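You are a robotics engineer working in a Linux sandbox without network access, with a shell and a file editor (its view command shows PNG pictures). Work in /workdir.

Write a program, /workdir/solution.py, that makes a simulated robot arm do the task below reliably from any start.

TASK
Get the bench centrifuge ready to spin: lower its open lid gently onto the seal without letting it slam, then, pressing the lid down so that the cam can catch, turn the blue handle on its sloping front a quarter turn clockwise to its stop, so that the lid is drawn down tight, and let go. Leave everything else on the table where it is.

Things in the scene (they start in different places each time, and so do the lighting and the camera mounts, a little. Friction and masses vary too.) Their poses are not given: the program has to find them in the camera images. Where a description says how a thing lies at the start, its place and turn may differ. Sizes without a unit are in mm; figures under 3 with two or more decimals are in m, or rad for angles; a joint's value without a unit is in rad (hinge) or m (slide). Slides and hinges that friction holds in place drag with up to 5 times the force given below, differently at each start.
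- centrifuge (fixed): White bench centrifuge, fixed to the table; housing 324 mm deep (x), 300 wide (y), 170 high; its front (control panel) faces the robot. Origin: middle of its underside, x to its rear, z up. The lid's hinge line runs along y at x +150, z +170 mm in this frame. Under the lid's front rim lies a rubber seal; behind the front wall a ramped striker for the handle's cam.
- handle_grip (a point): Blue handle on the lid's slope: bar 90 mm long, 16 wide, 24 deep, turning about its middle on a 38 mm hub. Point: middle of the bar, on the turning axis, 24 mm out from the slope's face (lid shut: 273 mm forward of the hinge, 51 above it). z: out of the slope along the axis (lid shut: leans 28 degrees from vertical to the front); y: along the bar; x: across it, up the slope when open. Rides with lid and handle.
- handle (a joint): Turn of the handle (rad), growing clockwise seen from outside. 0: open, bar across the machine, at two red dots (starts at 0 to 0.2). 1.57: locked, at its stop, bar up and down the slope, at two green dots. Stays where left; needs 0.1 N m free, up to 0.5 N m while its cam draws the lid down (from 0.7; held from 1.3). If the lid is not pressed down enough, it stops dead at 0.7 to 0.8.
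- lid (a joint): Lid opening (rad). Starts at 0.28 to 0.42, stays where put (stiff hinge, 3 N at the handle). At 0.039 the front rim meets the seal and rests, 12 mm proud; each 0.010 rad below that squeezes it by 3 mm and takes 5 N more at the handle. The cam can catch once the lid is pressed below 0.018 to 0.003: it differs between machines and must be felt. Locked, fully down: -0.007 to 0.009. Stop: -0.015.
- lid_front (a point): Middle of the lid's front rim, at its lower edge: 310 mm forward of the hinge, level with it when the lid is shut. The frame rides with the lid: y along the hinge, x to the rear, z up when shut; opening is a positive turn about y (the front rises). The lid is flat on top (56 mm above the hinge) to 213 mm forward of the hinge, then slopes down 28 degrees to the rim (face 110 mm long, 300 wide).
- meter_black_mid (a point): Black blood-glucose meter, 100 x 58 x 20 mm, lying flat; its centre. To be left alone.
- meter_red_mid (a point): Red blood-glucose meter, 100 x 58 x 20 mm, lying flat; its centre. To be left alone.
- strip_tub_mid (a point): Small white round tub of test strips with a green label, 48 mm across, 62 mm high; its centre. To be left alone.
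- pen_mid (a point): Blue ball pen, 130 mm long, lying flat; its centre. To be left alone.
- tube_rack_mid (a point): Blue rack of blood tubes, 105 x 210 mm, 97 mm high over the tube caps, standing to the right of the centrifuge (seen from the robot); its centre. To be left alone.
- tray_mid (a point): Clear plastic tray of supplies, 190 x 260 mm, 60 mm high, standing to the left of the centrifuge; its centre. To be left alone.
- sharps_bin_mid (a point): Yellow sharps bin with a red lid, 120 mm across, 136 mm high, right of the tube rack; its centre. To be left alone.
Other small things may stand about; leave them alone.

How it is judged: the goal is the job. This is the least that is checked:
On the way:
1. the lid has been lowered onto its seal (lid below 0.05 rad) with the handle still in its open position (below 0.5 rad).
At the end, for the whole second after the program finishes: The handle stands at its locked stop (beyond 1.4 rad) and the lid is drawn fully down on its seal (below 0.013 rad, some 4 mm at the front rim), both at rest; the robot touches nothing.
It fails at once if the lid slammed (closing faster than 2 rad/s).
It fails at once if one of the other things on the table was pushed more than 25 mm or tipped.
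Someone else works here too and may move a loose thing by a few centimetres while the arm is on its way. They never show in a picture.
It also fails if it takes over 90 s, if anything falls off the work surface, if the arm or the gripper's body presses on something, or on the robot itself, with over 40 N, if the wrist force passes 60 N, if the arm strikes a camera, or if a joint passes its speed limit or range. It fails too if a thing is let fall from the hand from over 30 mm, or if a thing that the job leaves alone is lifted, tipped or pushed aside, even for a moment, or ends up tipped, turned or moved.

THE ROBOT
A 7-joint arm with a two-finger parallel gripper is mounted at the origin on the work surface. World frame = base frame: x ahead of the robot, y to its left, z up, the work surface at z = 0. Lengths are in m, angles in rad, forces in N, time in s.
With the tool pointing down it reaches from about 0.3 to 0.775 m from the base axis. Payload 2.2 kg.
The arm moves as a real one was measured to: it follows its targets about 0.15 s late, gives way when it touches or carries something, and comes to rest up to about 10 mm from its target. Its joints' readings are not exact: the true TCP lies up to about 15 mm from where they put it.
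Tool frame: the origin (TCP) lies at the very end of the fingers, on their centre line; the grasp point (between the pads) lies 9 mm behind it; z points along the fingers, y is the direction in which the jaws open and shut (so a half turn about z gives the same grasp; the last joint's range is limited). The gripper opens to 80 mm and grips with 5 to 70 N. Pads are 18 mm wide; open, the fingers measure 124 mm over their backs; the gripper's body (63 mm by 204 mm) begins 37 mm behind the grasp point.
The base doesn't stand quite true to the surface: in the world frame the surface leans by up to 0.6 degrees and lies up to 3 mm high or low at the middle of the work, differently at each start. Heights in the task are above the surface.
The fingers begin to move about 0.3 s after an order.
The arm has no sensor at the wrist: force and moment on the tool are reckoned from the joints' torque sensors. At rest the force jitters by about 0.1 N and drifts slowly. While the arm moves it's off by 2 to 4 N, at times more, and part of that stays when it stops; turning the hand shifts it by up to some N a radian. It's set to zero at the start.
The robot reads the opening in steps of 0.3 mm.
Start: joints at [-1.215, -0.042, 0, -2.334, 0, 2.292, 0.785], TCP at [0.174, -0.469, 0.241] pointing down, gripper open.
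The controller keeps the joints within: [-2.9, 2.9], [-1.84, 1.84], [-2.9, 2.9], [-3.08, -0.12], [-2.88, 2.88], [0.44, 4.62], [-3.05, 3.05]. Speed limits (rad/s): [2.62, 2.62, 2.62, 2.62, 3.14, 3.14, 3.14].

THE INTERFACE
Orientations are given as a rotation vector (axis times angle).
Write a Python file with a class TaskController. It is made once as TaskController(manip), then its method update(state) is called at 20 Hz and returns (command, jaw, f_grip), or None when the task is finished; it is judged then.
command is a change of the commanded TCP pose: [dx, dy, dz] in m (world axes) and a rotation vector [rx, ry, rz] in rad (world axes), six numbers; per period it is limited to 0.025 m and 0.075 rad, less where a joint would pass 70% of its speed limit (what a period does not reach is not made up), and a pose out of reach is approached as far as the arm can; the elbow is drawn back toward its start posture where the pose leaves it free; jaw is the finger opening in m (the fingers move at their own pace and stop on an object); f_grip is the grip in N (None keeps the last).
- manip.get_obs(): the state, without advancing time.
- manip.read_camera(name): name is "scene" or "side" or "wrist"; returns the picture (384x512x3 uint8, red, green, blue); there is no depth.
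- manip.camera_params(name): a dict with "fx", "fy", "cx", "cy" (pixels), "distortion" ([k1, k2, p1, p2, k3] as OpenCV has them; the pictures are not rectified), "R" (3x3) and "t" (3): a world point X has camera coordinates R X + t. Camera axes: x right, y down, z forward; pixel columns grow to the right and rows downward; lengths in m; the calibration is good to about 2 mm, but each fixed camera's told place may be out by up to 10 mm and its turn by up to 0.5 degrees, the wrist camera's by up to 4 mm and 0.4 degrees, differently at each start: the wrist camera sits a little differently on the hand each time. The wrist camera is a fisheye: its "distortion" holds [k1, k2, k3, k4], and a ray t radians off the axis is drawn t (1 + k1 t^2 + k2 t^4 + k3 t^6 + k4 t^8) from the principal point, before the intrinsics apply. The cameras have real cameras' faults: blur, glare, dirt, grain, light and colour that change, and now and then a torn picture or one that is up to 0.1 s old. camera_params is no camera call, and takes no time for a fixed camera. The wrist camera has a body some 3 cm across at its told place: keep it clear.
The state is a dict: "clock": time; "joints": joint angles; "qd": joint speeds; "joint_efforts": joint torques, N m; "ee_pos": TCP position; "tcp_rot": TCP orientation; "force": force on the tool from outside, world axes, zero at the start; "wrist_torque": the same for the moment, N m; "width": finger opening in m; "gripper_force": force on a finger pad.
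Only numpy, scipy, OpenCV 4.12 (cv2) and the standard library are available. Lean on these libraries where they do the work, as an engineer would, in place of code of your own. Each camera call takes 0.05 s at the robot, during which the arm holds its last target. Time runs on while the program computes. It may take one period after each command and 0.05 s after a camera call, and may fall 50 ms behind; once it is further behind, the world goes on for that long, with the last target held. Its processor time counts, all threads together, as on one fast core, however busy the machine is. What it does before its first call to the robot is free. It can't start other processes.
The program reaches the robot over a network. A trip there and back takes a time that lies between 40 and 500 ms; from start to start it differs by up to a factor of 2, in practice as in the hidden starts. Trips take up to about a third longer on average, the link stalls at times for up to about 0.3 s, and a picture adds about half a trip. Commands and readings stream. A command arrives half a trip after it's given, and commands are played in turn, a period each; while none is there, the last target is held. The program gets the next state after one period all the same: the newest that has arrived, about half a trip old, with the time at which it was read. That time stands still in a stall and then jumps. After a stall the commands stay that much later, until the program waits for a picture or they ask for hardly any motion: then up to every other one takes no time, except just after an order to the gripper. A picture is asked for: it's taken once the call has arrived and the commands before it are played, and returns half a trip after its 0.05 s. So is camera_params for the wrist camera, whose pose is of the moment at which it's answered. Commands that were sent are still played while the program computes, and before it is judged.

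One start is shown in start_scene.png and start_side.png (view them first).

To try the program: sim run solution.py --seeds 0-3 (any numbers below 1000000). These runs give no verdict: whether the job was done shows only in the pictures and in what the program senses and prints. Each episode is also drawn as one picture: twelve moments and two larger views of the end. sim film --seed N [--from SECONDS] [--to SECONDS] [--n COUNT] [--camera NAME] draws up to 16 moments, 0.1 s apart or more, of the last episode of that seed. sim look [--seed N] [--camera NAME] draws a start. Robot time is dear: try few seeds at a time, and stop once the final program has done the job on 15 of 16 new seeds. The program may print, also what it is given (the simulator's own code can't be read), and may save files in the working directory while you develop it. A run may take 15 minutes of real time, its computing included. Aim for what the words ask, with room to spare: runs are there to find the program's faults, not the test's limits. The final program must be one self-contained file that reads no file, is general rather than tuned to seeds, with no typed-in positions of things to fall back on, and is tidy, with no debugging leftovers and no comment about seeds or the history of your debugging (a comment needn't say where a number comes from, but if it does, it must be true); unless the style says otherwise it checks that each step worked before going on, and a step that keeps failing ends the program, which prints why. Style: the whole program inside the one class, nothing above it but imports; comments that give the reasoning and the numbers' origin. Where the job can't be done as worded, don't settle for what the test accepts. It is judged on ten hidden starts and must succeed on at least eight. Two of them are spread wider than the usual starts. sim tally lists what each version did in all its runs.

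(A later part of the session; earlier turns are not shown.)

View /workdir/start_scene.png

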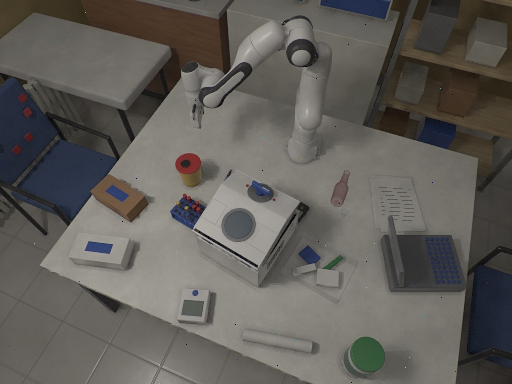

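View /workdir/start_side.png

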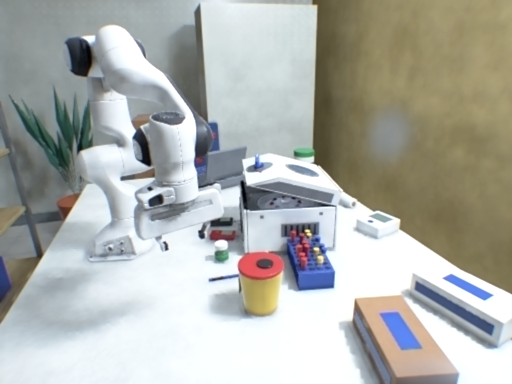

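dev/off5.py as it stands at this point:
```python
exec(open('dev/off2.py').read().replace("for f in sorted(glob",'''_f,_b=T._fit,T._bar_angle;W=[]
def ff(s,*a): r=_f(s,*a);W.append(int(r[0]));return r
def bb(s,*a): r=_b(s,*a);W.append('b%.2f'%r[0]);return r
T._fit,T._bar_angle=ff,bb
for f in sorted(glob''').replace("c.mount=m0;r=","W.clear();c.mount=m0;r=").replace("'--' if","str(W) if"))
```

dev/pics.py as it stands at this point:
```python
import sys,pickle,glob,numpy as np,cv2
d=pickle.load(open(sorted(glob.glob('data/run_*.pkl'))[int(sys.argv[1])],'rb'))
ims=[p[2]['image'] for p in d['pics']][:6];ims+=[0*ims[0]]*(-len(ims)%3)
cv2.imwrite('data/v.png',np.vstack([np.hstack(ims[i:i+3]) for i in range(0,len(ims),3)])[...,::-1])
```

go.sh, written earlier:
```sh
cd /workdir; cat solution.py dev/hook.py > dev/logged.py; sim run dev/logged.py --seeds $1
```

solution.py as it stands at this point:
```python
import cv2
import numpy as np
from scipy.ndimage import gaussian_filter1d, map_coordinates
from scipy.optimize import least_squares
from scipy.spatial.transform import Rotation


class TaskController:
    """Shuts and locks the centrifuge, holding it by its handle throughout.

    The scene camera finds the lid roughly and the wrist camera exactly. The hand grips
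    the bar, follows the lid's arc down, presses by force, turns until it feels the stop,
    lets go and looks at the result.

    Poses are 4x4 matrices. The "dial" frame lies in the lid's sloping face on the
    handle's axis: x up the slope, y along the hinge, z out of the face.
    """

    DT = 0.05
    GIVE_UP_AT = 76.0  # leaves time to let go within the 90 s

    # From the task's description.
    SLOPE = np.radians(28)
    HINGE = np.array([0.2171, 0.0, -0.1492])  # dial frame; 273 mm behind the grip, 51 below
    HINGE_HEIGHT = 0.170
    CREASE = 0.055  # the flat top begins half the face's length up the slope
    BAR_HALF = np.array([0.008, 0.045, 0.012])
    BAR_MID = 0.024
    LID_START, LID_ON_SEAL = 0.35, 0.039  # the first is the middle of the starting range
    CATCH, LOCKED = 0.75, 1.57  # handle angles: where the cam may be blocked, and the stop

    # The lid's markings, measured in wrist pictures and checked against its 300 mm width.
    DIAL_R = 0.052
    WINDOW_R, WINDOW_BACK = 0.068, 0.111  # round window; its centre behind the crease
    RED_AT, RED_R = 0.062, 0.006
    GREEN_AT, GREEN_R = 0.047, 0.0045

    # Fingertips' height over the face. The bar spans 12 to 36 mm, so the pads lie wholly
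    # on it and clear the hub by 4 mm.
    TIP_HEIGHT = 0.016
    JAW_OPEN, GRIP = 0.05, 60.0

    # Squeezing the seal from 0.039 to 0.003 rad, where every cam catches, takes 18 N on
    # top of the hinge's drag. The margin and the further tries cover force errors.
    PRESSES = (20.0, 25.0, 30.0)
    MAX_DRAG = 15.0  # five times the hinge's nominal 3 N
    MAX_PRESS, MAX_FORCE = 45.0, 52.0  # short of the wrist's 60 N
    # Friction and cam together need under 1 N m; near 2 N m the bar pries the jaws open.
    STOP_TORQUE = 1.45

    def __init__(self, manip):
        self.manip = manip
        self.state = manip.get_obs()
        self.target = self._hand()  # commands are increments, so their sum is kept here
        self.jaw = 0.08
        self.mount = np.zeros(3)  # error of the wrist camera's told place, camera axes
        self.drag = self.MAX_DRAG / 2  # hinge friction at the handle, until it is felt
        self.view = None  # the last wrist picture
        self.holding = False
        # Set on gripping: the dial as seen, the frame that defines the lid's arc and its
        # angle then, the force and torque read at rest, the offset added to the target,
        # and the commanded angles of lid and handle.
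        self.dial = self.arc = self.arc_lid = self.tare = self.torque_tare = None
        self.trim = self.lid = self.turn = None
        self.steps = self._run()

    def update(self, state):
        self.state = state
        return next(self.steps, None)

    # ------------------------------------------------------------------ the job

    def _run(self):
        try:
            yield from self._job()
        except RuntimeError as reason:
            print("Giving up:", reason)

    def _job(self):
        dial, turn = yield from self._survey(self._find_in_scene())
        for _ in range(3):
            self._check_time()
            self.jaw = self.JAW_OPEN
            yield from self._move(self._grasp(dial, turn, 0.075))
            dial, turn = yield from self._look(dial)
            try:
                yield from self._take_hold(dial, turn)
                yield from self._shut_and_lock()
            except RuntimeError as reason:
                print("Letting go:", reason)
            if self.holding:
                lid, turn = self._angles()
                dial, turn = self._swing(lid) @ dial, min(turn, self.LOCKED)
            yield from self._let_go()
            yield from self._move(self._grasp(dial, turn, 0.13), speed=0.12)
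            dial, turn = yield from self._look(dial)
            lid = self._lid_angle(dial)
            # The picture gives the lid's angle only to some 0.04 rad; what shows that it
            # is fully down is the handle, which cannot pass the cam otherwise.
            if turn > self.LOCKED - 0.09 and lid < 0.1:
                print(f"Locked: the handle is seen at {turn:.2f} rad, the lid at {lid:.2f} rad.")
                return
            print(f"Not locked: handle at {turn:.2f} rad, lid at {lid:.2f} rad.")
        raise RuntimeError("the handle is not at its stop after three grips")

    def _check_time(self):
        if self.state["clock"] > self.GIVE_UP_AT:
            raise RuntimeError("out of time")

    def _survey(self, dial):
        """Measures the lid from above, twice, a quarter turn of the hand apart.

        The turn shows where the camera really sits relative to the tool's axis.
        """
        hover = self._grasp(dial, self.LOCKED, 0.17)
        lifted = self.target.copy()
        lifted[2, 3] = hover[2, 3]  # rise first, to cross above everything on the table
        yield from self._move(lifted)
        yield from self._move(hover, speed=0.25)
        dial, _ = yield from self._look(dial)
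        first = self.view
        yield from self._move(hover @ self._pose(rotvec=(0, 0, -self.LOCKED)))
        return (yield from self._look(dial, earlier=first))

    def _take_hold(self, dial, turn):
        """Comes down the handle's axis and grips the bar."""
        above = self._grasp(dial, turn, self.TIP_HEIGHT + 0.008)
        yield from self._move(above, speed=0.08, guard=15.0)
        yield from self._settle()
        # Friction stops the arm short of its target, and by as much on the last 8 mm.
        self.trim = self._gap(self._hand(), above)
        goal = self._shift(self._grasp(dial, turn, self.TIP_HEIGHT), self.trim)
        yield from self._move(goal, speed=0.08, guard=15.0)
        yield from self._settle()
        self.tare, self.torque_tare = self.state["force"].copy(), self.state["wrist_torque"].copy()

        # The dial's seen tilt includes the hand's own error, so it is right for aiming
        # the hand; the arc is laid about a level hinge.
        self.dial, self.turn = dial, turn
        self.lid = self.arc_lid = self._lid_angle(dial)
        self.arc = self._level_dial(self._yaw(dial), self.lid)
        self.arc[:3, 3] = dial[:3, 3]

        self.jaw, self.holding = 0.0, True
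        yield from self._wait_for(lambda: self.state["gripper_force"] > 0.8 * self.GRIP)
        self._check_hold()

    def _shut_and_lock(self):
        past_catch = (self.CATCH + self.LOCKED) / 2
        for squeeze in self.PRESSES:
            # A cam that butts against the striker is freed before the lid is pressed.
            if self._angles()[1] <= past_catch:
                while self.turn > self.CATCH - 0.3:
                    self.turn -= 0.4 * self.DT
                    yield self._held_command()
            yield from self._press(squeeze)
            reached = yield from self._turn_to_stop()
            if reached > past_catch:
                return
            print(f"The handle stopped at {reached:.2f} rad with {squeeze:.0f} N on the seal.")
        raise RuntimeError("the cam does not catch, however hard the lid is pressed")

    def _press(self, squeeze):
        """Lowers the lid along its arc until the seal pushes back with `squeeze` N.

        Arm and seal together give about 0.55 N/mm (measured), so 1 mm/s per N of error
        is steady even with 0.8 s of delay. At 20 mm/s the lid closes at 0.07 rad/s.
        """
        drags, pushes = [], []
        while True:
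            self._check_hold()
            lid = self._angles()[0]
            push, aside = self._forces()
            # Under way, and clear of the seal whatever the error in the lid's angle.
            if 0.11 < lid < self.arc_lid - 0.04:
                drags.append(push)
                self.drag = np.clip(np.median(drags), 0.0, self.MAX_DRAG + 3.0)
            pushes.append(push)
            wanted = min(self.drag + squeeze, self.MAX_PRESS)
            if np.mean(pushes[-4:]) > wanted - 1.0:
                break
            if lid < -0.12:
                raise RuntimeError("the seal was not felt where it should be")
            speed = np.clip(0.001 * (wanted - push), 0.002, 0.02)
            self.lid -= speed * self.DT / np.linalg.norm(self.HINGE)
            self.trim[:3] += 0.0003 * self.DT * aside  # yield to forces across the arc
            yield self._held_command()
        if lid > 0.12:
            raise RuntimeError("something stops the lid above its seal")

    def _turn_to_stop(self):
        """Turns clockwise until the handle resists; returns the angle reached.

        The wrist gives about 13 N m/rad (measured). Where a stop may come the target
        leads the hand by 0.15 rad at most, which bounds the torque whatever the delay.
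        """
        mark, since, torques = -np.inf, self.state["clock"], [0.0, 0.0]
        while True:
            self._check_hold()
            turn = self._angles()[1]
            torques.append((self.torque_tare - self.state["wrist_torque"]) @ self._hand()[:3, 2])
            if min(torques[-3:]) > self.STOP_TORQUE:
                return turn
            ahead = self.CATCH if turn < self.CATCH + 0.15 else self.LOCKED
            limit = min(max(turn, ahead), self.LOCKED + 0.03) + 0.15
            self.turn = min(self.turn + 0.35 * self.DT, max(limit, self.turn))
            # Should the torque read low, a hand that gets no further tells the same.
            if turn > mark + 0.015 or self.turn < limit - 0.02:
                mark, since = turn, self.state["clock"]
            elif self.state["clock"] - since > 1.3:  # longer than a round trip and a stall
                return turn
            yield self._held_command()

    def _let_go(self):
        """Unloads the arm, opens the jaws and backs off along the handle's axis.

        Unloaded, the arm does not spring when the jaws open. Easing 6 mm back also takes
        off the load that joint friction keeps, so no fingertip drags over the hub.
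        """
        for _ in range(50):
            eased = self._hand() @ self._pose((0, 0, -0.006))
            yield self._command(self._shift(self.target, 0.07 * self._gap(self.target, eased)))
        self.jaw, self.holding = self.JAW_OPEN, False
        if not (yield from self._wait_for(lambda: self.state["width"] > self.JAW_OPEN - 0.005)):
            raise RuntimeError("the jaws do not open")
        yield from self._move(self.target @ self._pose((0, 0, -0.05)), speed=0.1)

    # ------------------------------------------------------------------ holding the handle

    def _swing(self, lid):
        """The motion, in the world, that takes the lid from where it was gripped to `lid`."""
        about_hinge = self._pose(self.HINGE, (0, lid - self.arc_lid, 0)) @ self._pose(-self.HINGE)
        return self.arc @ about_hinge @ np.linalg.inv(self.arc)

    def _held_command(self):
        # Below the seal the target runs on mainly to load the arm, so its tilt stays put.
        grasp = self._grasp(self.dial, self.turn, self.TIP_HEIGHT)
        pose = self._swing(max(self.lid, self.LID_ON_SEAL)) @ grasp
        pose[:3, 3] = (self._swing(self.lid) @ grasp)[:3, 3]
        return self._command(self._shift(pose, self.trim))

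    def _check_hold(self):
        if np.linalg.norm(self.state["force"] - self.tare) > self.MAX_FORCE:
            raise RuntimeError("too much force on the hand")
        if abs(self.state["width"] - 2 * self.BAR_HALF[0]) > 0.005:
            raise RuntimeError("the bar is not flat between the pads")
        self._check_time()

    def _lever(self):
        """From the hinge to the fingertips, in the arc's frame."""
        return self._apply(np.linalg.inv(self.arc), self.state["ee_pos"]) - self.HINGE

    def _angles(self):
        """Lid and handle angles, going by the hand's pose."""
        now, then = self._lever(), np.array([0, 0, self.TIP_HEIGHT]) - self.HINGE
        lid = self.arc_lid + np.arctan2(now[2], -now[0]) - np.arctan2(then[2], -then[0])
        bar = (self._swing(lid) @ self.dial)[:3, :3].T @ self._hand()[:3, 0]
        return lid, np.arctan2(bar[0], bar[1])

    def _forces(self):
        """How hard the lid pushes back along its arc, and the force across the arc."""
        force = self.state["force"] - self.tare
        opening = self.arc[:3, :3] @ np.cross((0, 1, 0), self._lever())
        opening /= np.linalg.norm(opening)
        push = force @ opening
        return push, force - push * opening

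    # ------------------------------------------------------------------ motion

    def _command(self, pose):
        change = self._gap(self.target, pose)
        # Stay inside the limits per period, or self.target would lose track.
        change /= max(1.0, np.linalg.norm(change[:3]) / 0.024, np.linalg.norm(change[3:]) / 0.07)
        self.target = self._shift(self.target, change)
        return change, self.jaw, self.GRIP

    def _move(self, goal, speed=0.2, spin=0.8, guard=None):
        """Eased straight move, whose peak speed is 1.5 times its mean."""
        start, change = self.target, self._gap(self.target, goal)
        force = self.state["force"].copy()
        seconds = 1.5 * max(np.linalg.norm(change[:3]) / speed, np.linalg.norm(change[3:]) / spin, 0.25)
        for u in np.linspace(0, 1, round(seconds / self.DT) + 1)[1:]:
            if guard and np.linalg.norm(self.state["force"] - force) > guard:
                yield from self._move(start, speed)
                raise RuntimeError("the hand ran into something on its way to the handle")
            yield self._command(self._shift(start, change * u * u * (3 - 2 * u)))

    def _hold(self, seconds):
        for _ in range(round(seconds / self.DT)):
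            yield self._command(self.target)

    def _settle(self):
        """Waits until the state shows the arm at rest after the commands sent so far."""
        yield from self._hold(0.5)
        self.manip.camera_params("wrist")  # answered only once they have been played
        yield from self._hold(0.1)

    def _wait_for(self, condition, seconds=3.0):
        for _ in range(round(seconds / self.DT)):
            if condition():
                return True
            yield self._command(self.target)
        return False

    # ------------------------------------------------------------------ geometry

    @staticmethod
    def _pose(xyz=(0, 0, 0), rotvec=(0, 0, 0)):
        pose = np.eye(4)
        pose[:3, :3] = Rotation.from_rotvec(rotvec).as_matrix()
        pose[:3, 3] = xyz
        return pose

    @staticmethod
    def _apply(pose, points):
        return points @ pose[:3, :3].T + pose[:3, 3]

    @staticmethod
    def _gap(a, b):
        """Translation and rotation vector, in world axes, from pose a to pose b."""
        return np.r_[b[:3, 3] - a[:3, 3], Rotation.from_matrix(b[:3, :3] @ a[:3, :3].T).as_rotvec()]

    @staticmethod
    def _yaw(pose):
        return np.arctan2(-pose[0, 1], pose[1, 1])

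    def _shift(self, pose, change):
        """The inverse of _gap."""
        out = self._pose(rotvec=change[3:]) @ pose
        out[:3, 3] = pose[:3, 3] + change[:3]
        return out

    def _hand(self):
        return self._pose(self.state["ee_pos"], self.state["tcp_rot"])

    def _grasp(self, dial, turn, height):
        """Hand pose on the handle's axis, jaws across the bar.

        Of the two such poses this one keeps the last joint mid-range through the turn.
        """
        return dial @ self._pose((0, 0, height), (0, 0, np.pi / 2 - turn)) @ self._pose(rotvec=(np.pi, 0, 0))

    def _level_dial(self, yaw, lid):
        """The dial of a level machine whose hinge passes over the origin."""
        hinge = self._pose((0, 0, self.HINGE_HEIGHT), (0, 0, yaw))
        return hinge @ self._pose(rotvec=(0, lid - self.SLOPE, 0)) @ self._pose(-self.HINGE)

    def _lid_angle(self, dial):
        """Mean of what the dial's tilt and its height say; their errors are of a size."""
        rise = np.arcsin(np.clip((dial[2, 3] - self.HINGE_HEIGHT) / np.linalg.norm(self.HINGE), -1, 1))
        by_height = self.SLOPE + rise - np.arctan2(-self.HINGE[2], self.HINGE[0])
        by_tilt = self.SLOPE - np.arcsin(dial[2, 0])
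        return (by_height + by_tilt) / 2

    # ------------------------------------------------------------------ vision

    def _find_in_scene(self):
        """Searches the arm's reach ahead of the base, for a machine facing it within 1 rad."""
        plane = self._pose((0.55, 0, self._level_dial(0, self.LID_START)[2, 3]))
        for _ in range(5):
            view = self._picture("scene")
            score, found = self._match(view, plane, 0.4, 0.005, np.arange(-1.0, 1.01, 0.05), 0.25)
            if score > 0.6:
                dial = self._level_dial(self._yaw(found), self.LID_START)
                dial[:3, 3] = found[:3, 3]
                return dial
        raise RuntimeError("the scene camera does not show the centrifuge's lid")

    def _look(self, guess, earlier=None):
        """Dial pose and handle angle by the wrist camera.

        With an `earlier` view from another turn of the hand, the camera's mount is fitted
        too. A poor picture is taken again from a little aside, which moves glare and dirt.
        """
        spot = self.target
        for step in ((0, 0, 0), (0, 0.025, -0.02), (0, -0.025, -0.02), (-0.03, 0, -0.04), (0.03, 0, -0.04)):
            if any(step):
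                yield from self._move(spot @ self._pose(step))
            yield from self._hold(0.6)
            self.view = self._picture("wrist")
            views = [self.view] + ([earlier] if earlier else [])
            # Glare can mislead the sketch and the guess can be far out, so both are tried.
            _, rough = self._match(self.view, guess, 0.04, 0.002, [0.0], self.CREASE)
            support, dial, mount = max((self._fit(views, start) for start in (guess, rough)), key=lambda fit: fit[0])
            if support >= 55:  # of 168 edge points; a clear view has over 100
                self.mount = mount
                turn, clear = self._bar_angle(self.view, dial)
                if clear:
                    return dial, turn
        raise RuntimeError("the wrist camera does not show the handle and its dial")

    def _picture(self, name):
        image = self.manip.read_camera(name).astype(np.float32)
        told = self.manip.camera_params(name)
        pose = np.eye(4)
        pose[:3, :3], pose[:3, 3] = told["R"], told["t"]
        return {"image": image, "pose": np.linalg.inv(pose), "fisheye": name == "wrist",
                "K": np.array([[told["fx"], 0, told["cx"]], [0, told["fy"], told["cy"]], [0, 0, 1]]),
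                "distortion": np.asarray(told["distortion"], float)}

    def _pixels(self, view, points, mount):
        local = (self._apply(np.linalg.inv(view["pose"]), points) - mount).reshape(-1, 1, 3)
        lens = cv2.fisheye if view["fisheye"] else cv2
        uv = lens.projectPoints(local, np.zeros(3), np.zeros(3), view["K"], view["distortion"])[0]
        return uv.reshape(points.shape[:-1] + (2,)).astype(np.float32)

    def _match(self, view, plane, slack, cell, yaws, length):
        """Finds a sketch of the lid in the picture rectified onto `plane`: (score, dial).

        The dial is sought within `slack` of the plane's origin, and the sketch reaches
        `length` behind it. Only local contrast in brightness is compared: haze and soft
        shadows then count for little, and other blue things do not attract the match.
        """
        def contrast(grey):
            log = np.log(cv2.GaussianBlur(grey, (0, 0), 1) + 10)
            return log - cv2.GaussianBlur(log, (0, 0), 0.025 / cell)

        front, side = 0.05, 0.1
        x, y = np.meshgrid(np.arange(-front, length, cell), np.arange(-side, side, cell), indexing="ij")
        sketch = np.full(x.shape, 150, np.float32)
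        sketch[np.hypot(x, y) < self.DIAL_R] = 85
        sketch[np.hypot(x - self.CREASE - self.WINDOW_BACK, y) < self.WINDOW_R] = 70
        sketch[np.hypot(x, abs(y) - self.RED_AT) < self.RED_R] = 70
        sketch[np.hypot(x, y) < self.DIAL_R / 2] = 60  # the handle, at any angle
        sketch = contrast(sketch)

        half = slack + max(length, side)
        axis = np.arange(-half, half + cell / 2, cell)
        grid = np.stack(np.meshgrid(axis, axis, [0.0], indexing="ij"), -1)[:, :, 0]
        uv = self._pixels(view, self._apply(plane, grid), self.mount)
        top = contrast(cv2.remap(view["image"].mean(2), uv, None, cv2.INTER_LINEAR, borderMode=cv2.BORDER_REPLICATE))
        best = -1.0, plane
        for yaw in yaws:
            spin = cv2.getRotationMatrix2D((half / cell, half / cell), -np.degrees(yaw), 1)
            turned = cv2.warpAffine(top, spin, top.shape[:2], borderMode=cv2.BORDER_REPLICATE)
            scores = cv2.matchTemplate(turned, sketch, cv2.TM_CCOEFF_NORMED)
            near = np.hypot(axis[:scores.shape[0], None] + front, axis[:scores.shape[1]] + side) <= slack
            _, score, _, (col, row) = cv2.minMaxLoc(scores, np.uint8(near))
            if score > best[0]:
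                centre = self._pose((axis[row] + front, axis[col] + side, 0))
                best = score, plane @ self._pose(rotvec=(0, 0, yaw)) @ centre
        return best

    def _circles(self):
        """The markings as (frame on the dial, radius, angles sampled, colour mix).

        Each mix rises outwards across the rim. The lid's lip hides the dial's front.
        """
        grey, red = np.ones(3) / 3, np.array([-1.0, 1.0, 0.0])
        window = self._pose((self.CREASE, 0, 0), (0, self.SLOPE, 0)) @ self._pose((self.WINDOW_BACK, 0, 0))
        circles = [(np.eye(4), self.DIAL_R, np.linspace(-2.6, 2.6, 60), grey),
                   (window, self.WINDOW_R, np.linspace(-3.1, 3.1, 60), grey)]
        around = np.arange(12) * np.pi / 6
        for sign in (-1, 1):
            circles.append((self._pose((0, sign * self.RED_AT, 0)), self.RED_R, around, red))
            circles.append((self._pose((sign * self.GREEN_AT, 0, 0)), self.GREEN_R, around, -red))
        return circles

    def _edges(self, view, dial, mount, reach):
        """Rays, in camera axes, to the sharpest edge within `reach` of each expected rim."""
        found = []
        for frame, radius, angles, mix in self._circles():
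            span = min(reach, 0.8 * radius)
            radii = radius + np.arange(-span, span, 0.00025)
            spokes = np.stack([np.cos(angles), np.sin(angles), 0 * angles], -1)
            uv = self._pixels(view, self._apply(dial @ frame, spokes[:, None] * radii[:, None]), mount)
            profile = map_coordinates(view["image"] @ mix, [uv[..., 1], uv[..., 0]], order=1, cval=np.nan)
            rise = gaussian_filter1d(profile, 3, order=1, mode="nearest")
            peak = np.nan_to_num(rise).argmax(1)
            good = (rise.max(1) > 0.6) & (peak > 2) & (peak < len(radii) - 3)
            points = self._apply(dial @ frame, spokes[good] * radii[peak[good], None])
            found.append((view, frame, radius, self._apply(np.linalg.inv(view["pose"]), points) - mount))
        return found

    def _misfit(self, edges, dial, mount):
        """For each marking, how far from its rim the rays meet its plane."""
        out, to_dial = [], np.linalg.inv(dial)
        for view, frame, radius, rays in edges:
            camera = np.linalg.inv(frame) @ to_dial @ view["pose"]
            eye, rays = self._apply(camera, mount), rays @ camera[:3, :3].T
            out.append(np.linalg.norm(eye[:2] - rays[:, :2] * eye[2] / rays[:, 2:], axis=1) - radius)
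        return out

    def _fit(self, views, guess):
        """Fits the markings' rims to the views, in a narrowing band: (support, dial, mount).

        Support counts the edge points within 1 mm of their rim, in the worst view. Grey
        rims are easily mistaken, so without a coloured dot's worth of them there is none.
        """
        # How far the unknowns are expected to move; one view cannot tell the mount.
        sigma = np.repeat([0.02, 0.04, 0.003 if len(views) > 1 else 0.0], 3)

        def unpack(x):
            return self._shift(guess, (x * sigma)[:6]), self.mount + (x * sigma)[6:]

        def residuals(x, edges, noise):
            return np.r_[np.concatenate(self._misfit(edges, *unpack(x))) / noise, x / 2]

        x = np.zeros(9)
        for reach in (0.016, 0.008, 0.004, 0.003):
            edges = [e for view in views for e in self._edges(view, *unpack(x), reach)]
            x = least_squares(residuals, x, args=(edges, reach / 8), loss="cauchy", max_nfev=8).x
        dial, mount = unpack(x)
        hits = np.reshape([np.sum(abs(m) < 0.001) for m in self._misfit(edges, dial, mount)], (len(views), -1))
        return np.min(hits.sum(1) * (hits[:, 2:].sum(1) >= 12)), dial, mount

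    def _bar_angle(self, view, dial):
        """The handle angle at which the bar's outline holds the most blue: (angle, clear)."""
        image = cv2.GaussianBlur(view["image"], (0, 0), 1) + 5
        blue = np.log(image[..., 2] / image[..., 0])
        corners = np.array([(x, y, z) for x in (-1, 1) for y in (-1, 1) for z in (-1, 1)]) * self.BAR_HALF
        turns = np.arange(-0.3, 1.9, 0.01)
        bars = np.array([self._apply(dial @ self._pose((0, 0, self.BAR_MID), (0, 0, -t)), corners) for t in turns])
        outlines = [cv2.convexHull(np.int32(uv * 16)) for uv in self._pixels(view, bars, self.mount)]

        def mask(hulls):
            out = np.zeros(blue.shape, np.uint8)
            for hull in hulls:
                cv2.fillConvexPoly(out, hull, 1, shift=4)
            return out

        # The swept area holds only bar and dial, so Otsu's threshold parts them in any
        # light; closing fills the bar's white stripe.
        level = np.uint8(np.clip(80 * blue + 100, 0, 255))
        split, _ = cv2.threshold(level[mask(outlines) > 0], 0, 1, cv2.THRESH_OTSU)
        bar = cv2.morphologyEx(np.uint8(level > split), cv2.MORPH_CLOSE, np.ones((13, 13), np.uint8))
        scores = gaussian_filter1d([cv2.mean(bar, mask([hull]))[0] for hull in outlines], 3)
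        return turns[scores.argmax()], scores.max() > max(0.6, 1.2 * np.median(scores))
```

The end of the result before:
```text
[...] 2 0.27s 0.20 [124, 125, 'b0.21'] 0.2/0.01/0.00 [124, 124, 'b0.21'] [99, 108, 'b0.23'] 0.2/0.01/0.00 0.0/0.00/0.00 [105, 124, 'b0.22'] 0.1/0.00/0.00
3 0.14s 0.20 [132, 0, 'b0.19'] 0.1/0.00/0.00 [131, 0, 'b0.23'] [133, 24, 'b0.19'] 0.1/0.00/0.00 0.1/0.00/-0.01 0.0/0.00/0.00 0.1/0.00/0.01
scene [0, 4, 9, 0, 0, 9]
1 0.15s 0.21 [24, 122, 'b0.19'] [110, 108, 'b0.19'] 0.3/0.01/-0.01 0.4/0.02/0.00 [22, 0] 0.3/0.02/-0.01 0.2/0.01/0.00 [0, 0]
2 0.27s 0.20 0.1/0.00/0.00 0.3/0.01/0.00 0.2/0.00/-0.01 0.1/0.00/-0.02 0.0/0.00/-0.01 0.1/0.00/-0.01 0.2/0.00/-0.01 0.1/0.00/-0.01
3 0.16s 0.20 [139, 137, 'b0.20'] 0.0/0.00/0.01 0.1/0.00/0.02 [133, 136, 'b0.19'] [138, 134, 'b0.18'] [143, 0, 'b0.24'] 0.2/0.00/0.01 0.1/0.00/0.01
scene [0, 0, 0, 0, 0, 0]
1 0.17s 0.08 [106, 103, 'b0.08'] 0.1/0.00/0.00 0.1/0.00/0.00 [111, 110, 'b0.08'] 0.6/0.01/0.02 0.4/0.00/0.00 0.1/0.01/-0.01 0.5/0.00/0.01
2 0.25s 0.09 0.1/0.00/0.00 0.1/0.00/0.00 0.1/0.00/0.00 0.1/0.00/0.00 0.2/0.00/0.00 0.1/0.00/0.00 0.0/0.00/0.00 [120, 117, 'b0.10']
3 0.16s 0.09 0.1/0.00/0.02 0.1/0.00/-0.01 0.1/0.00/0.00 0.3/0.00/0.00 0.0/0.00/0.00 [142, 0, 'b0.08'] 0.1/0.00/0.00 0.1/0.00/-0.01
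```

```bash
cd /workdir; sed -i 's/scores.max() > max(0.6, 1.2 \* np.median(scores))/scores.max() > max(0.25, 1.2 * np.median(scores))/; s/self._match(self.view, guess, 0.04, 0.002/self._match(self.view, guess, 0.06, 0.002/' solution.py; python3 dev/off5.py | grep -o '\[[^]]*\]' | grep -v '^\[[0-9]*, [0-9]*, [0-9]*, ' ; sh dev/go.sh 104,20; python3 dev/pics.py -1
```

View /workdir/data/v.png

```text
[0, 25]
[24, 19]
[0, 0]
[0, 29]
[0, 23]
[35, 0]
[132, 0, 'b0.19']
[22, 0]
[0, 0]
seed 104: ran (38.27 s, 1.21 s of it while the program computed)
  peaks (forces smoothed over 0.04 s; joint_speed as a share of its limit): {'wrist_N': 21.5, 'joint_speed': 0.24}
  printed:
    scene 0.85 [ 0.479 -0.117] -0.05
    t5.2 m0.70 [ 0.4726 -0.1305  0.2823] [-0.074 -0.182 -0.037] [0. 0. 0.] [57, 24, 12, 11, 12, 12] 128 lid 0.317 bar 0.09
    t5.2 m0.70 [ 0.4726 -0.1305  0.2823] [-0.074 -0.182 -0.036] [0. 0. 0.] [57, 24, 12, 11, 12, 12] 128 lid 0.317 bar 0.08
    t9.8 m0.71 [ 0.4767 -0.1321  0.2829] [-0.076 -0.198 -0.042] [ 1.5 -4.  -1.2] [57, 51, 8, 11, 12, 9] 123 lid 0.310 bar 0.10
    t9.8 m0.71 [ 0.4767 -0.1321  0.2829] [-0.076 -0.198 -0.042] [ 1.5 -4.  -1.2] [57, 52, 8, 11, 12, 9] 124 lid 0.310 bar 0.10
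    t12.2 m0.34 [ 0.476  -0.1266  0.2829] [-0.069 -0.202 -0.038] [ 1.5 -4.  -1.2] [56, 53, 3, 12, 12, 9] 146 lid 0.308 bar 0.09
    t12.2 m0.34 [ 0.476  -0.1266  0.2828] [-0.069 -0.202 -0.038] [ 1.5 -4.  -1.2] [56, 48, 3, 10, 12, 11] 143 lid 0.308 bar 0.09
    t24.7 pressed lid 0.009 push 20.2 aside 4.2 drag 1.1 w 15.8
    t30.4 turned 1.63 lid 0.006 push 18.8 aside 0.4 Mz -1.70 w 16.1
    t35.9 m0.62 [ 0.4581 -0.1219  0.2106] [-0.058 -0.475 -0.043] [ 1.5 -4.  -1.2] [60, 23, 12, 0, 12, 12] 119 lid 0.027 bar 1.58
    t35.9 m0.62 [ 0.4581 -0.1219  0.2106] [-0.058 -0.478 -0.043] [ 1.5 -4.  -1.2] [60, 23, 12, 0, 12, 12] 120 lid 0.026 bar 1.58
    Locked: the handle is seen at 1.58 rad, the lid at 0.03 rad.
seed 20: ran (40.35 s, 1.12 s of it while the program computed)
  peaks (forces smoothed over 0.04 s; joint_speed as a share of its limit): {'wrist_N': 23.96, 'joint_speed': 0.24}
  printed:
    scene 0.89 [ 0.479 -0.001] 0.15
    t5.9 m0.73 [ 0.4785 -0.009   0.2902] [ 0.188 -0.164 -0.047] [0. 0. 0.] [58, 23, 12, 11, 12, 12] 128 lid 0.343 bar 0.08
    t5.9 m0.73 [ 0.4785 -0.009   0.2902] [ 0.187 -0.164 -0.046] [0. 0. 0.] [58, 22, 12, 11, 12, 12] 126 lid 0.342 bar 0.08
    t10.5 m0.70 [ 0.4811 -0.0093  0.2907] [ 0.184 -0.18  -0.052] [ 0.8 -2.4 -0.9] [57, 46, 8, 9, 12, 12] 125 lid 0.335 bar 0.10
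    t10.5 m0.70 [ 0.4812 -0.0093  0.2907] [ 0.184 -0.18  -0.052] [ 0.8 -2.4 -0.9] [57, 47, 8, 9, 12, 11] 125 lid 0.335 bar 0.10
    t12.8 m0.50 [ 0.48   -0.0041  0.2906] [ 0.19  -0.183 -0.054] [ 0.8 -2.4 -0.9] [56, 50, 5, 11, 12, 11] 144 lid 0.334 bar 0.11
    t12.8 m0.50 [ 0.48   -0.0041  0.2907] [ 0.19  -0.183 -0.054] [ 0.8 -2.4 -0.9] [56, 48, 5, 12, 12, 9] 143 lid 0.334 bar 0.11
    t26.4 pressed lid 0.001 push 22.1 aside 5.1 drag 2.9 w 15.8
    t32.2 turned 1.61 lid -0.003 push 19.9 aside 4.0 Mz -1.68 w 16.1
    t37.9 m0.72 [ 0.4587 -0.0054  0.2098] [ 0.207 -0.492 -0.054] [ 0.8 -2.4 -0.9] [60, 24, 12, 0, 12, 11] 118 lid 0.017 bar 1.57
    t37.9 m0.72 [ 0.4587 -0.0054  0.2097] [ 0.207 -0.492 -0.055] [ 0.8 -2.4 -0.9] [60, 24, 12, 0, 12, 11] 117 lid 0.017 bar 1.57
    Locked: the handle is seen at 1.57 rad, the lid at 0.02 rad.
seed 20 drawn, picture: /workdir/pics/film_17_20.png
seed 104 drawn, picture: /workdir/pics/film_17_104.png
2 run
```

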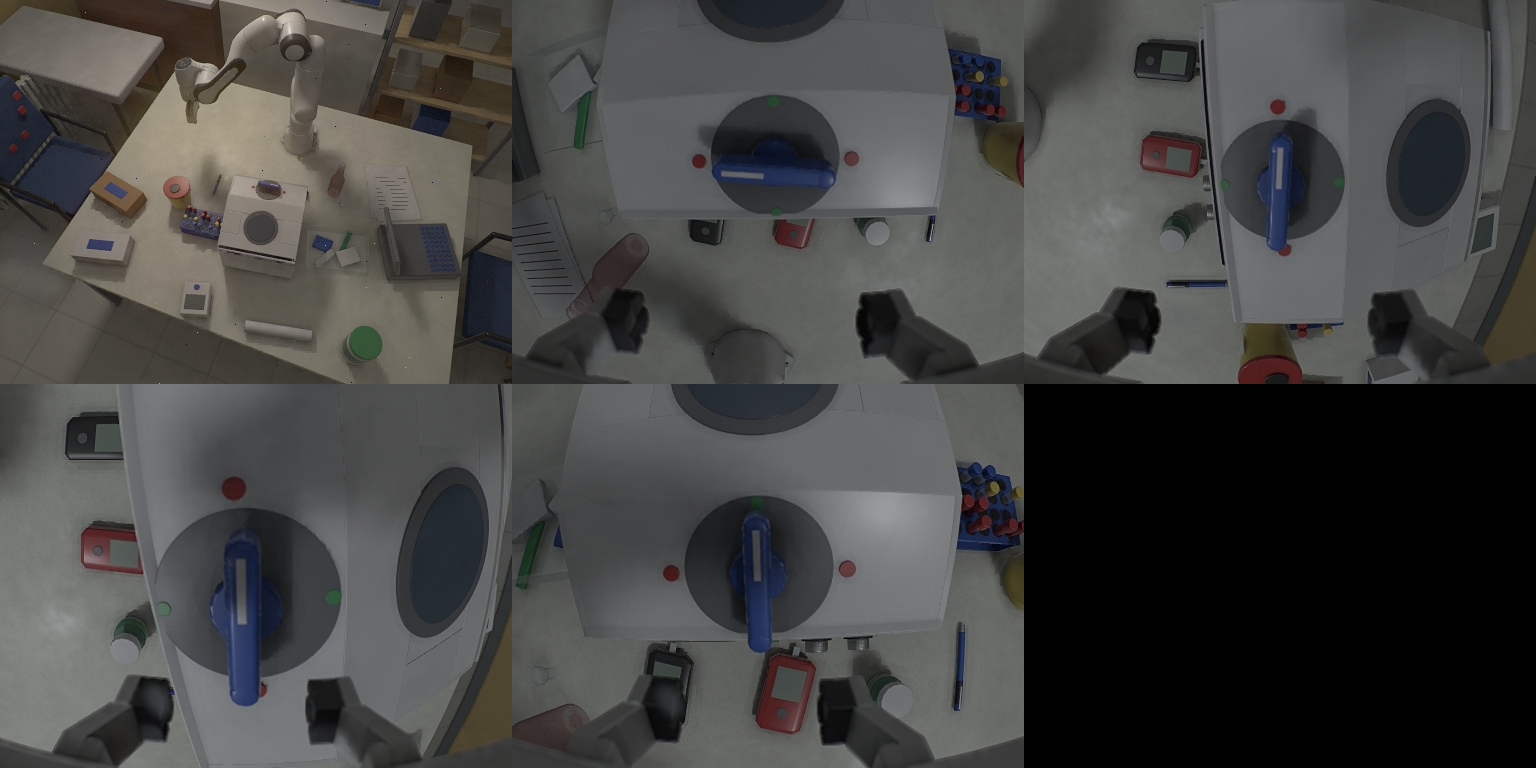

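```bash
cd /workdir; sed -i 's/    # on it and clear the hub by 4 mm./    # on it and stay above the hub beneath it./' solution.py; sed -n '/- vision/,$p' solution.py; sim run solution.py --seeds 200-207
```

```text
    # ------------------------------------------------------------------ vision

    def _find_in_scene(self):
        """Searches the arm's reach ahead of the base, for a machine facing it within 1 rad."""
        plane = self._pose((0.55, 0, self._level_dial(0, self.LID_START)[2, 3]))
        for _ in range(5):
            view = self._picture("scene")
            score, found = self._match(view, plane, 0.4, 0.005, np.arange(-1.0, 1.01, 0.05), 0.25)
            if score > 0.6:
                dial = self._level_dial(self._yaw(found), self.LID_START)
                dial[:3, 3] = found[:3, 3]
                return dial
        raise RuntimeError("the scene camera does not show the centrifuge's lid")

    def _look(self, guess, earlier=None):
        """Dial pose and handle angle by the wrist camera.

        With an `earlier` view from another turn of the hand, the camera's mount is fitted
        too. A poor picture is taken again from a little aside, which moves glare and dirt.
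        """
        spot = self.target
        for step in ((0, 0, 0), (0, 0.025, -0.02), (0, -0.025, -0.02), (-0.03, 0, -0.04), (0.03, 0, -0.04)):
            if any(step):
                yield from self._move(spot @ self._pose(step))
            yield from self._hold(0.6)
            self.view = self._picture("wrist")
            views = [self.view] + ([earlier] if earlier else [])
            # Glare can mislead the sketch and the guess can be far out, so both are tried.
            _, rough = self._match(self.view, guess, 0.06, 0.002, [0.0], self.CREASE)
            support, dial, mount = max((self._fit(views, start) for start in (guess, rough)), key=lambda fit: fit[0])
            if support >= 55:  # of 168 edge points; a clear view has over 100
                self.mount = mount
                turn, clear = self._bar_angle(self.view, dial)
                if clear:
                    return dial, turn
        raise RuntimeError("the wrist camera does not show the handle and its dial")

    def _picture(self, name):
        image = self.manip.read_camera(name).astype(np.float32)
        told = self.manip.camera_params(name)
        pose = np.eye(4)
        pose[:3, :3], pose[:3, 3] = told["R"], told["t"]
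        return {"image": image, "pose": np.linalg.inv(pose), "fisheye": name == "wrist",
                "K": np.array([[told["fx"], 0, told["cx"]], [0, told["fy"], told["cy"]], [0, 0, 1]]),
                "distortion": np.asarray(told["distortion"], float)}

    def _pixels(self, view, points, mount):
        local = (self._apply(np.linalg.inv(view["pose"]), points) - mount).reshape(-1, 1, 3)
        lens = cv2.fisheye if view["fisheye"] else cv2
        uv = lens.projectPoints(local, np.zeros(3), np.zeros(3), view["K"], view["distortion"])[0]
        return uv.reshape(points.shape[:-1] + (2,)).astype(np.float32)

    def _match(self, view, plane, slack, cell, yaws, length):
        """Finds a sketch of the lid in the picture rectified onto `plane`: (score, dial).

        The dial is sought within `slack` of the plane's origin, and the sketch reaches
        `length` behind it. Only local contrast in brightness is compared: haze and soft
        shadows then count for little, and other blue things do not attract the match.
        """
        def contrast(grey):
            log = np.log(cv2.GaussianBlur(grey, (0, 0), 1) + 10)
            return log - cv2.GaussianBlur(log, (0, 0), 0.025 / cell)

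        front, side = 0.05, 0.1
        x, y = np.meshgrid(np.arange(-front, length, cell), np.arange(-side, side, cell), indexing="ij")
        sketch = np.full(x.shape, 150, np.float32)
        sketch[np.hypot(x, y) < self.DIAL_R] = 85
        sketch[np.hypot(x - self.CREASE - self.WINDOW_BACK, y) < self.WINDOW_R] = 70
        sketch[np.hypot(x, abs(y) - self.RED_AT) < self.RED_R] = 70
        sketch[np.hypot(x, y) < self.DIAL_R / 2] = 60  # the handle, at any angle
        sketch = contrast(sketch)

        half = slack + max(length, side)
        axis = np.arange(-half, half + cell / 2, cell)
        grid = np.stack(np.meshgrid(axis, axis, [0.0], indexing="ij"), -1)[:, :, 0]
        uv = self._pixels(view, self._apply(plane, grid), self.mount)
        top = contrast(cv2.remap(view["image"].mean(2), uv, None, cv2.INTER_LINEAR, borderMode=cv2.BORDER_REPLICATE))
        best = -1.0, plane
        for yaw in yaws:
            spin = cv2.getRotationMatrix2D((half / cell, half / cell), -np.degrees(yaw), 1)
            turned = cv2.warpAffine(top, spin, top.shape[:2], borderMode=cv2.BORDER_REPLICATE)
            scores = cv2.matchTemplate(turned, sketch, cv2.TM_CCOEFF_NORMED)
            near = np.hypot(axis[:scores.shape[0], None] + front, axis[:scores.shape[1]] + side) <= slack
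            _, score, _, (col, row) = cv2.minMaxLoc(scores, np.uint8(near))
            if score > best[0]:
                centre = self._pose((axis[row] + front, axis[col] + side, 0))
                best = score, plane @ self._pose(rotvec=(0, 0, yaw)) @ centre
        return best

    def _circles(self):
        """The markings as (frame on the dial, radius, angles sampled, colour mix).

        Each mix rises outwards across the rim. The lid's lip hides the dial's front.
        """
        grey, red = np.ones(3) / 3, np.array([-1.0, 1.0, 0.0])
        window = self._pose((self.CREASE, 0, 0), (0, self.SLOPE, 0)) @ self._pose((self.WINDOW_BACK, 0, 0))
        circles = [(np.eye(4), self.DIAL_R, np.linspace(-2.6, 2.6, 60), grey),
                   (window, self.WINDOW_R, np.linspace(-3.1, 3.1, 60), grey)]
        around = np.arange(12) * np.pi / 6
        for sign in (-1, 1):
            circles.append((self._pose((0, sign * self.RED_AT, 0)), self.RED_R, around, red))
            circles.append((self._pose((sign * self.GREEN_AT, 0, 0)), self.GREEN_R, around, -red))
        return circles

    def _edges(self, view, dial, mount, reach):
        """Rays, in camera axes, to the sharpest edge within `reach` of each expected rim."""
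        found = []
        for frame, radius, angles, mix in self._circles():
            span = min(reach, 0.8 * radius)
            radii = radius + np.arange(-span, span, 0.00025)
            spokes = np.stack([np.cos(angles), np.sin(angles), 0 * angles], -1)
            uv = self._pixels(view, self._apply(dial @ frame, spokes[:, None] * radii[:, None]), mount)
            profile = map_coordinates(view["image"] @ mix, [uv[..., 1], uv[..., 0]], order=1, cval=np.nan)
            rise = gaussian_filter1d(profile, 3, order=1, mode="nearest")
            peak = np.nan_to_num(rise).argmax(1)
            good = (rise.max(1) > 0.6) & (peak > 2) & (peak < len(radii) - 3)
            points = self._apply(dial @ frame, spokes[good] * radii[peak[good], None])
            found.append((view, frame, radius, self._apply(np.linalg.inv(view["pose"]), points) - mount))
        return found

    def _misfit(self, edges, dial, mount):
        """For each marking, how far from its rim the rays meet its plane."""
        out, to_dial = [], np.linalg.inv(dial)
        for view, frame, radius, rays in edges:
            camera = np.linalg.inv(frame) @ to_dial @ view["pose"]
            eye, rays = self._apply(camera, mount), rays @ camera[:3, :3].T
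            out.append(np.linalg.norm(eye[:2] - rays[:, :2] * eye[2] / rays[:, 2:], axis=1) - radius)
        return out

    def _fit(self, views, guess):
        """Fits the markings' rims to the views, in a narrowing band: (support, dial, mount).

        Support counts the edge points within 1 mm of their rim, in the worst view. Grey
        rims are easily mistaken, so without a coloured dot's worth of them there is none.
        """
        # How far the unknowns are expected to move; one view cannot tell the mount.
        sigma = np.repeat([0.02, 0.04, 0.003 if len(views) > 1 else 0.0], 3)

        def unpack(x):
            return self._shift(guess, (x * sigma)[:6]), self.mount + (x * sigma)[6:]

        def residuals(x, edges, noise):
            return np.r_[np.concatenate(self._misfit(edges, *unpack(x))) / noise, x / 2]

        x = np.zeros(9)
        for reach in (0.016, 0.008, 0.004, 0.003):
            edges = [e for view in views for e in self._edges(view, *unpack(x), reach)]
            x = least_squares(residuals, x, args=(edges, reach / 8), loss="cauchy", max_nfev=8).x
        dial, mount = unpack(x)
        hits = np.reshape([np.sum(abs(m) < 0.001) for m in self._misfit(edges, dial, mount)], (len(views), -1))
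        return np.min(hits.sum(1) * (hits[:, 2:].sum(1) >= 12)), dial, mount

    def _bar_angle(self, view, dial):
        """The handle angle at which the bar's outline holds the most blue: (angle, clear)."""
        image = cv2.GaussianBlur(view["image"], (0, 0), 1) + 5
        blue = np.log(image[..., 2] / image[..., 0])
        corners = np.array([(x, y, z) for x in (-1, 1) for y in (-1, 1) for z in (-1, 1)]) * self.BAR_HALF
        turns = np.arange(-0.3, 1.9, 0.01)
        bars = np.array([self._apply(dial @ self._pose((0, 0, self.BAR_MID), (0, 0, -t)), corners) for t in turns])
        outlines = [cv2.convexHull(np.int32(uv * 16)) for uv in self._pixels(view, bars, self.mount)]

        def mask(hulls):
            out = np.zeros(blue.shape, np.uint8)
            for hull in hulls:
                cv2.fillConvexPoly(out, hull, 1, shift=4)
            return out

        # The swept area holds only bar and dial, so Otsu's threshold parts them in any
        # light; closing fills the bar's white stripe.
        level = np.uint8(np.clip(80 * blue + 100, 0, 255))
        split, _ = cv2.threshold(level[mask(outlines) > 0], 0, 1, cv2.THRESH_OTSU)
        bar = cv2.morphologyEx(np.uint8(level > split), cv2.MORPH_CLOSE, np.ones((13, 13), np.uint8))
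        scores = gaussian_filter1d([cv2.mean(bar, mask([hull]))[0] for hull in outlines], 3)
        return turns[scores.argmax()], scores.max() > max(0.25, 1.2 * np.median(scores))
seed 200: ran (38.03 s, 0.88 s of it while the program computed)
  peaks (forces smoothed over 0.04 s; joint_speed as a share of its limit): {'wrist_N': 23.54, 'joint_speed': 0.25}
  printed:
    Locked: the handle is seen at 1.58 rad, the lid at 0.02 rad.
seed 201: ran (39.28 s, 0.88 s of it while the program computed)
  peaks (forces smoothed over 0.04 s; joint_speed as a share of its limit): {'wrist_N': 22.66, 'joint_speed': 0.24}
  printed:
    Locked: the handle is seen at 1.58 rad, the lid at 0.01 rad.
seed 202: ran (39.69 s, 0.88 s of it while the program computed)
  peaks (forces smoothed over 0.04 s; joint_speed as a share of its limit): {'wrist_N': 23.18, 'joint_speed': 0.24}
  printed:
    Locked: the handle is seen at 1.59 rad, the lid at 0.01 rad.
seed 203: ran (39.55 s, 0.91 s of it while the program computed)
  peaks (forces smoothed over 0.04 s; joint_speed as a share of its limit): {'wrist_N': 27.5, 'joint_speed': 0.24}
  printed:
    Locked: the handle is seen at 1.58 rad, the lid at 0.01 rad.
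seed 204: ran (39.77 s, 0.81 s of it while the program computed)
  peaks (forces smoothed over 0.04 s; joint_speed as a share of its limit): {'wrist_N': 30.2, 'joint_speed': 0.24}
  printed:
    Locked: the handle is seen at 1.59 rad, the lid at 0.02 rad.
seed 205: ran (38.72 s, 0.82 s of it while the program computed)
  peaks (forces smoothed over 0.04 s; joint_speed as a share of its limit): {'wrist_N': 35.8, 'joint_speed': 0.24}
  printed:
    Locked: the handle is seen at 1.58 rad, the lid at 0.03 rad.
seed 206: ran (41.45 s, 0.86 s of it while the program computed)
  peaks (forces smoothed over 0.04 s; joint_speed as a share of its limit): {'wrist_N': 24.73, 'joint_speed': 0.25}
  printed:
    Locked: the handle is seen at 1.58 rad, the lid at 0.01 rad.
seed 207: ran (38.63 s, 0.88 s of it while the program computed)
  peaks (forces smoothed over 0.04 s; joint_speed as a share of its limit): {'wrist_N': 29.58, 'joint_speed': 0.24}
  printed:
    Locked: the handle is seen at 1.59 rad, the lid at 0.03 rad.
seed 200 drawn, picture: /workdir/pics/film_25_200.png
seed 201 drawn, picture: /workdir/pics/film_25_201.png
seed 202 drawn, picture: /workdir/pics/film_25_202.png
seed 203 drawn, picture: /workdir/pics/film_25_203.png
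seed 204 drawn, picture: /workdir/pics/film_25_204.png
seed 205 drawn, picture: /workdir/pics/film_25_205.png
seed 206 drawn, picture: /workdir/pics/film_25_206.png
seed 207 drawn, picture: /workdir/pics/film_25_207.png
8 run
```

```bash
cd /workdir; sim run solution.py --seeds 208-215 | grep -v drawn; sim tally; python3 - <<'E'
import cv2,glob,numpy as np
T=[]
for s in range(200,216):
    im=cv2.imread(glob.glob('pics/film_*_%d.png'%s)[0])[675:]
    t=np.hstack([cv2.resize(im[60:360,130:430],(220,220)),cv2.resize(im[130:400,780:1110],(270,220))]);cv2.putText(t,str(s),(3,15),0,.5,(0,255,255));T.append(t)
cv2.imwrite('data/v.png',np.vstack([np.hstack(T[i:i+4]) for i in range(0,16,4)]))
E
```

View /workdir/data/v.png

```text
seed 208: ran (37.46 s, 0.82 s of it while the program computed)
  peaks (forces smoothed over 0.04 s; joint_speed as a share of its limit): {'wrist_N': 27.97, 'joint_speed': 0.24}
  printed:
    Locked: the handle is seen at 1.58 rad, the lid at 0.03 rad.
seed 209: ran (39.56 s, 0.81 s of it while the program computed)
  peaks (forces smoothed over 0.04 s; joint_speed as a share of its limit): {'wrist_N': 21.86, 'joint_speed': 0.24}
  printed:
    Locked: the handle is seen at 1.59 rad, the lid at 0.02 rad.
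seed 210: ran (39.35 s, 0.81 s of it while the program computed)
  peaks (forces smoothed over 0.04 s; joint_speed as a share of its limit): {'wrist_N': 24.68, 'joint_speed': 0.25}
  printed:
    Locked: the handle is seen at 1.59 rad, the lid at 0.02 rad.
seed 211: ran (38.33 s, 0.87 s of it while the program computed)
  peaks (forces smoothed over 0.04 s; joint_speed as a share of its limit): {'wrist_N': 26.49, 'joint_speed': 0.24}
  printed:
    Locked: the handle is seen at 1.58 rad, the lid at 0.03 rad.
seed 212: ran (38.21 s, 0.83 s of it while the program computed)
  peaks (forces smoothed over 0.04 s; joint_speed as a share of its limit): {'wrist_N': 24.2, 'joint_speed': 0.24}
  printed:
    Locked: the handle is seen at 1.58 rad, the lid at 0.04 rad.
seed 213: ran (38.35 s, 0.86 s of it while the program computed)
  peaks (forces smoothed over 0.04 s; joint_speed as a share of its limit): {'wrist_N': 22.66, 'joint_speed': 0.24}
  printed:
    Locked: the handle is seen at 1.58 rad, the lid at 0.02 rad.
seed 214: ran (38.17 s, 0.8 s of it while the program computed)
  peaks (forces smoothed over 0.04 s; joint_speed as a share of its limit): {'wrist_N': 22.59, 'joint_speed': 0.24}
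  printed:
    Locked: the handle is seen at 1.58 rad, the lid at 0.02 rad.
seed 215: ran (38.63 s, 0.83 s of it while the program computed)
  peaks (forces smoothed over 0.04 s; joint_speed as a share of its limit): {'wrist_N': 23.3, 'joint_speed': 0.24}
  printed:
    Locked: the handle is seen at 1.57 rad, the lid at 0.03 rad.
8 run
version 1, dev/probe0.py: 1 runs, on seeds 1; peak wrist force 0 N, highest fall 0 mm, largest shift of a thing to be left alone 0 mm
version 2, dev/probe1.py: 1 runs, on seeds 1; peak wrist force 1 N, highest fall 0 mm, largest shift of a thing to be left alone 0 mm
version 3, dev/logged.py: 1 runs, on seeds 1; peak wrist force 30 N, highest fall 0 mm, largest shift of a thing to be left alone 0 mm
version 4, dev/logged.py: 3 runs, on seeds 11,22,26; peak wrist force 30 N, highest fall 0 mm, largest shift of a thing to be left alone 0 mm
version 5, dev/weak.py: 1 runs, on seeds 27; peak wrist force 22 N, highest fall 0 mm, largest shift of a thing to be left alone 0 mm
version 6, dev/weak.py: 1 runs, on seeds 27; peak wrist force 22 N, highest fall 0 mm, largest shift of a thing to be left alone 0 mm
version 7, solution.py: 6 runs, on seeds 100-105; peak wrist force 32 N, highest fall 0 mm, largest shift of a thing to be left alone 0 mm
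version 8, dev/logged.py: 1 runs, on seeds 104; peak wrist force 1 N, highest fall 0 mm, largest shift of a thing to be left alone 0 mm
version 9, dev/logged.py: 2 runs, on seeds 20,104; peak wrist force 24 N, highest fall 0 mm, largest shift of a thing to be left alone 0 mm
version 10, solution.py as it stands: 16 runs, on seeds 200-215; peak wrist force 36 N, highest fall 0 mm, largest shift of a thing to be left alone 0 mm
```

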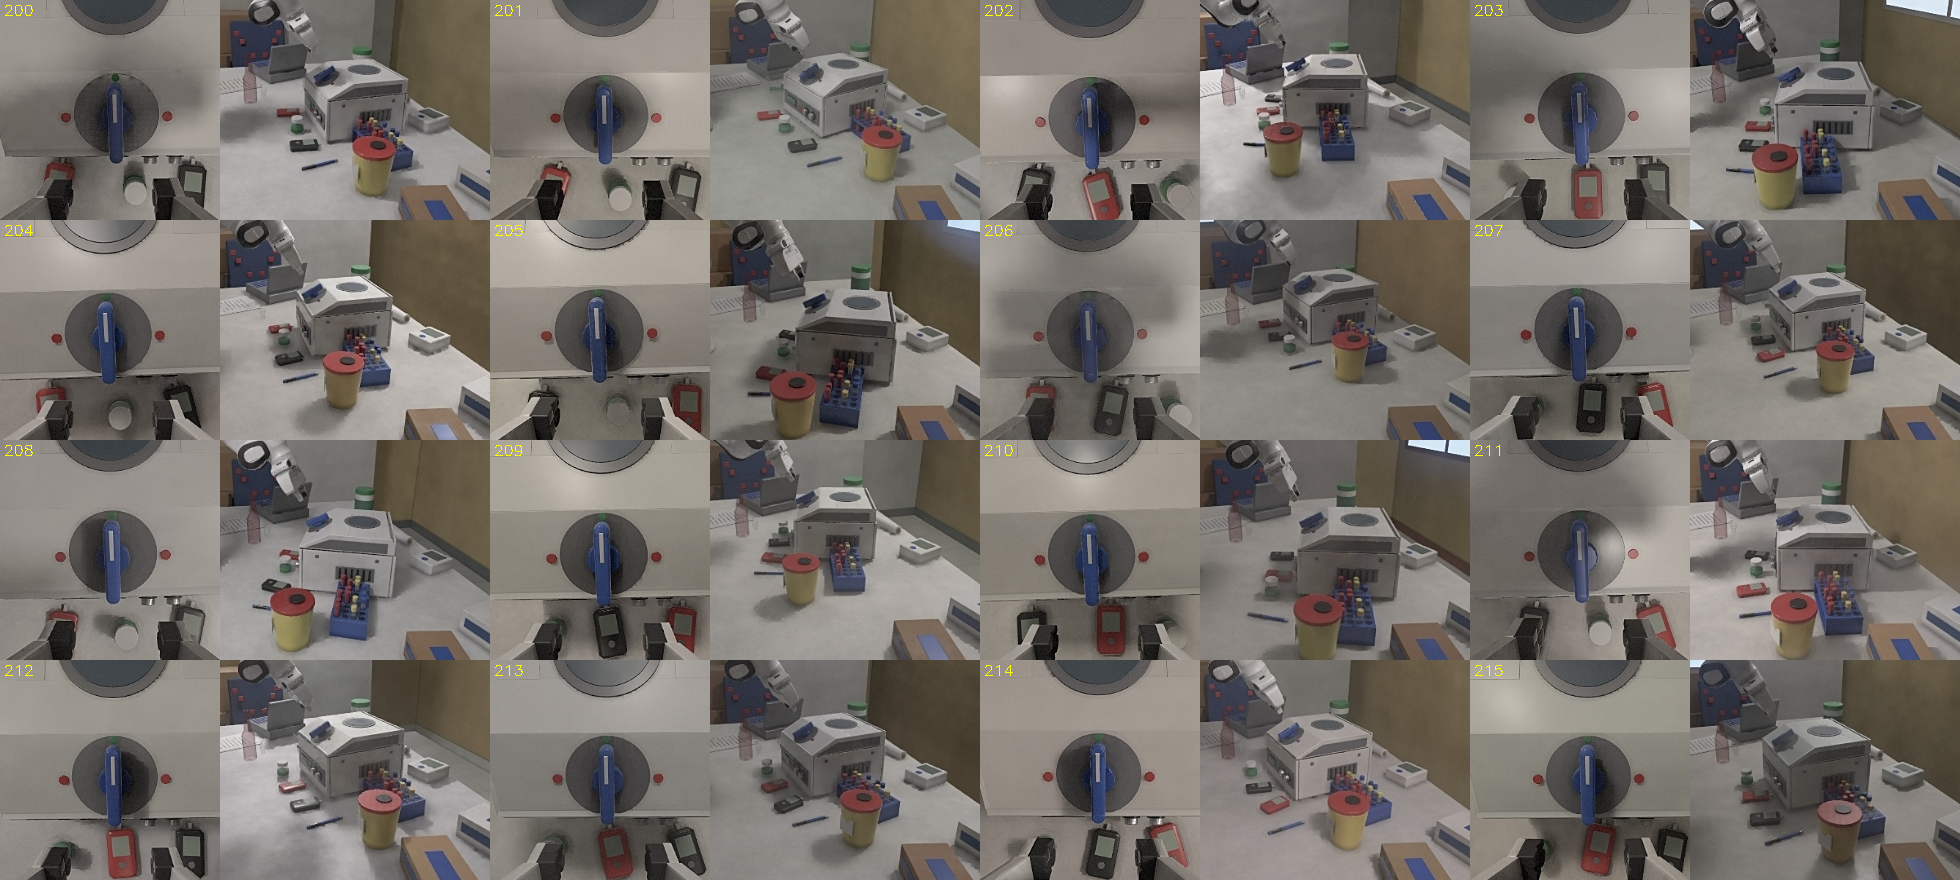

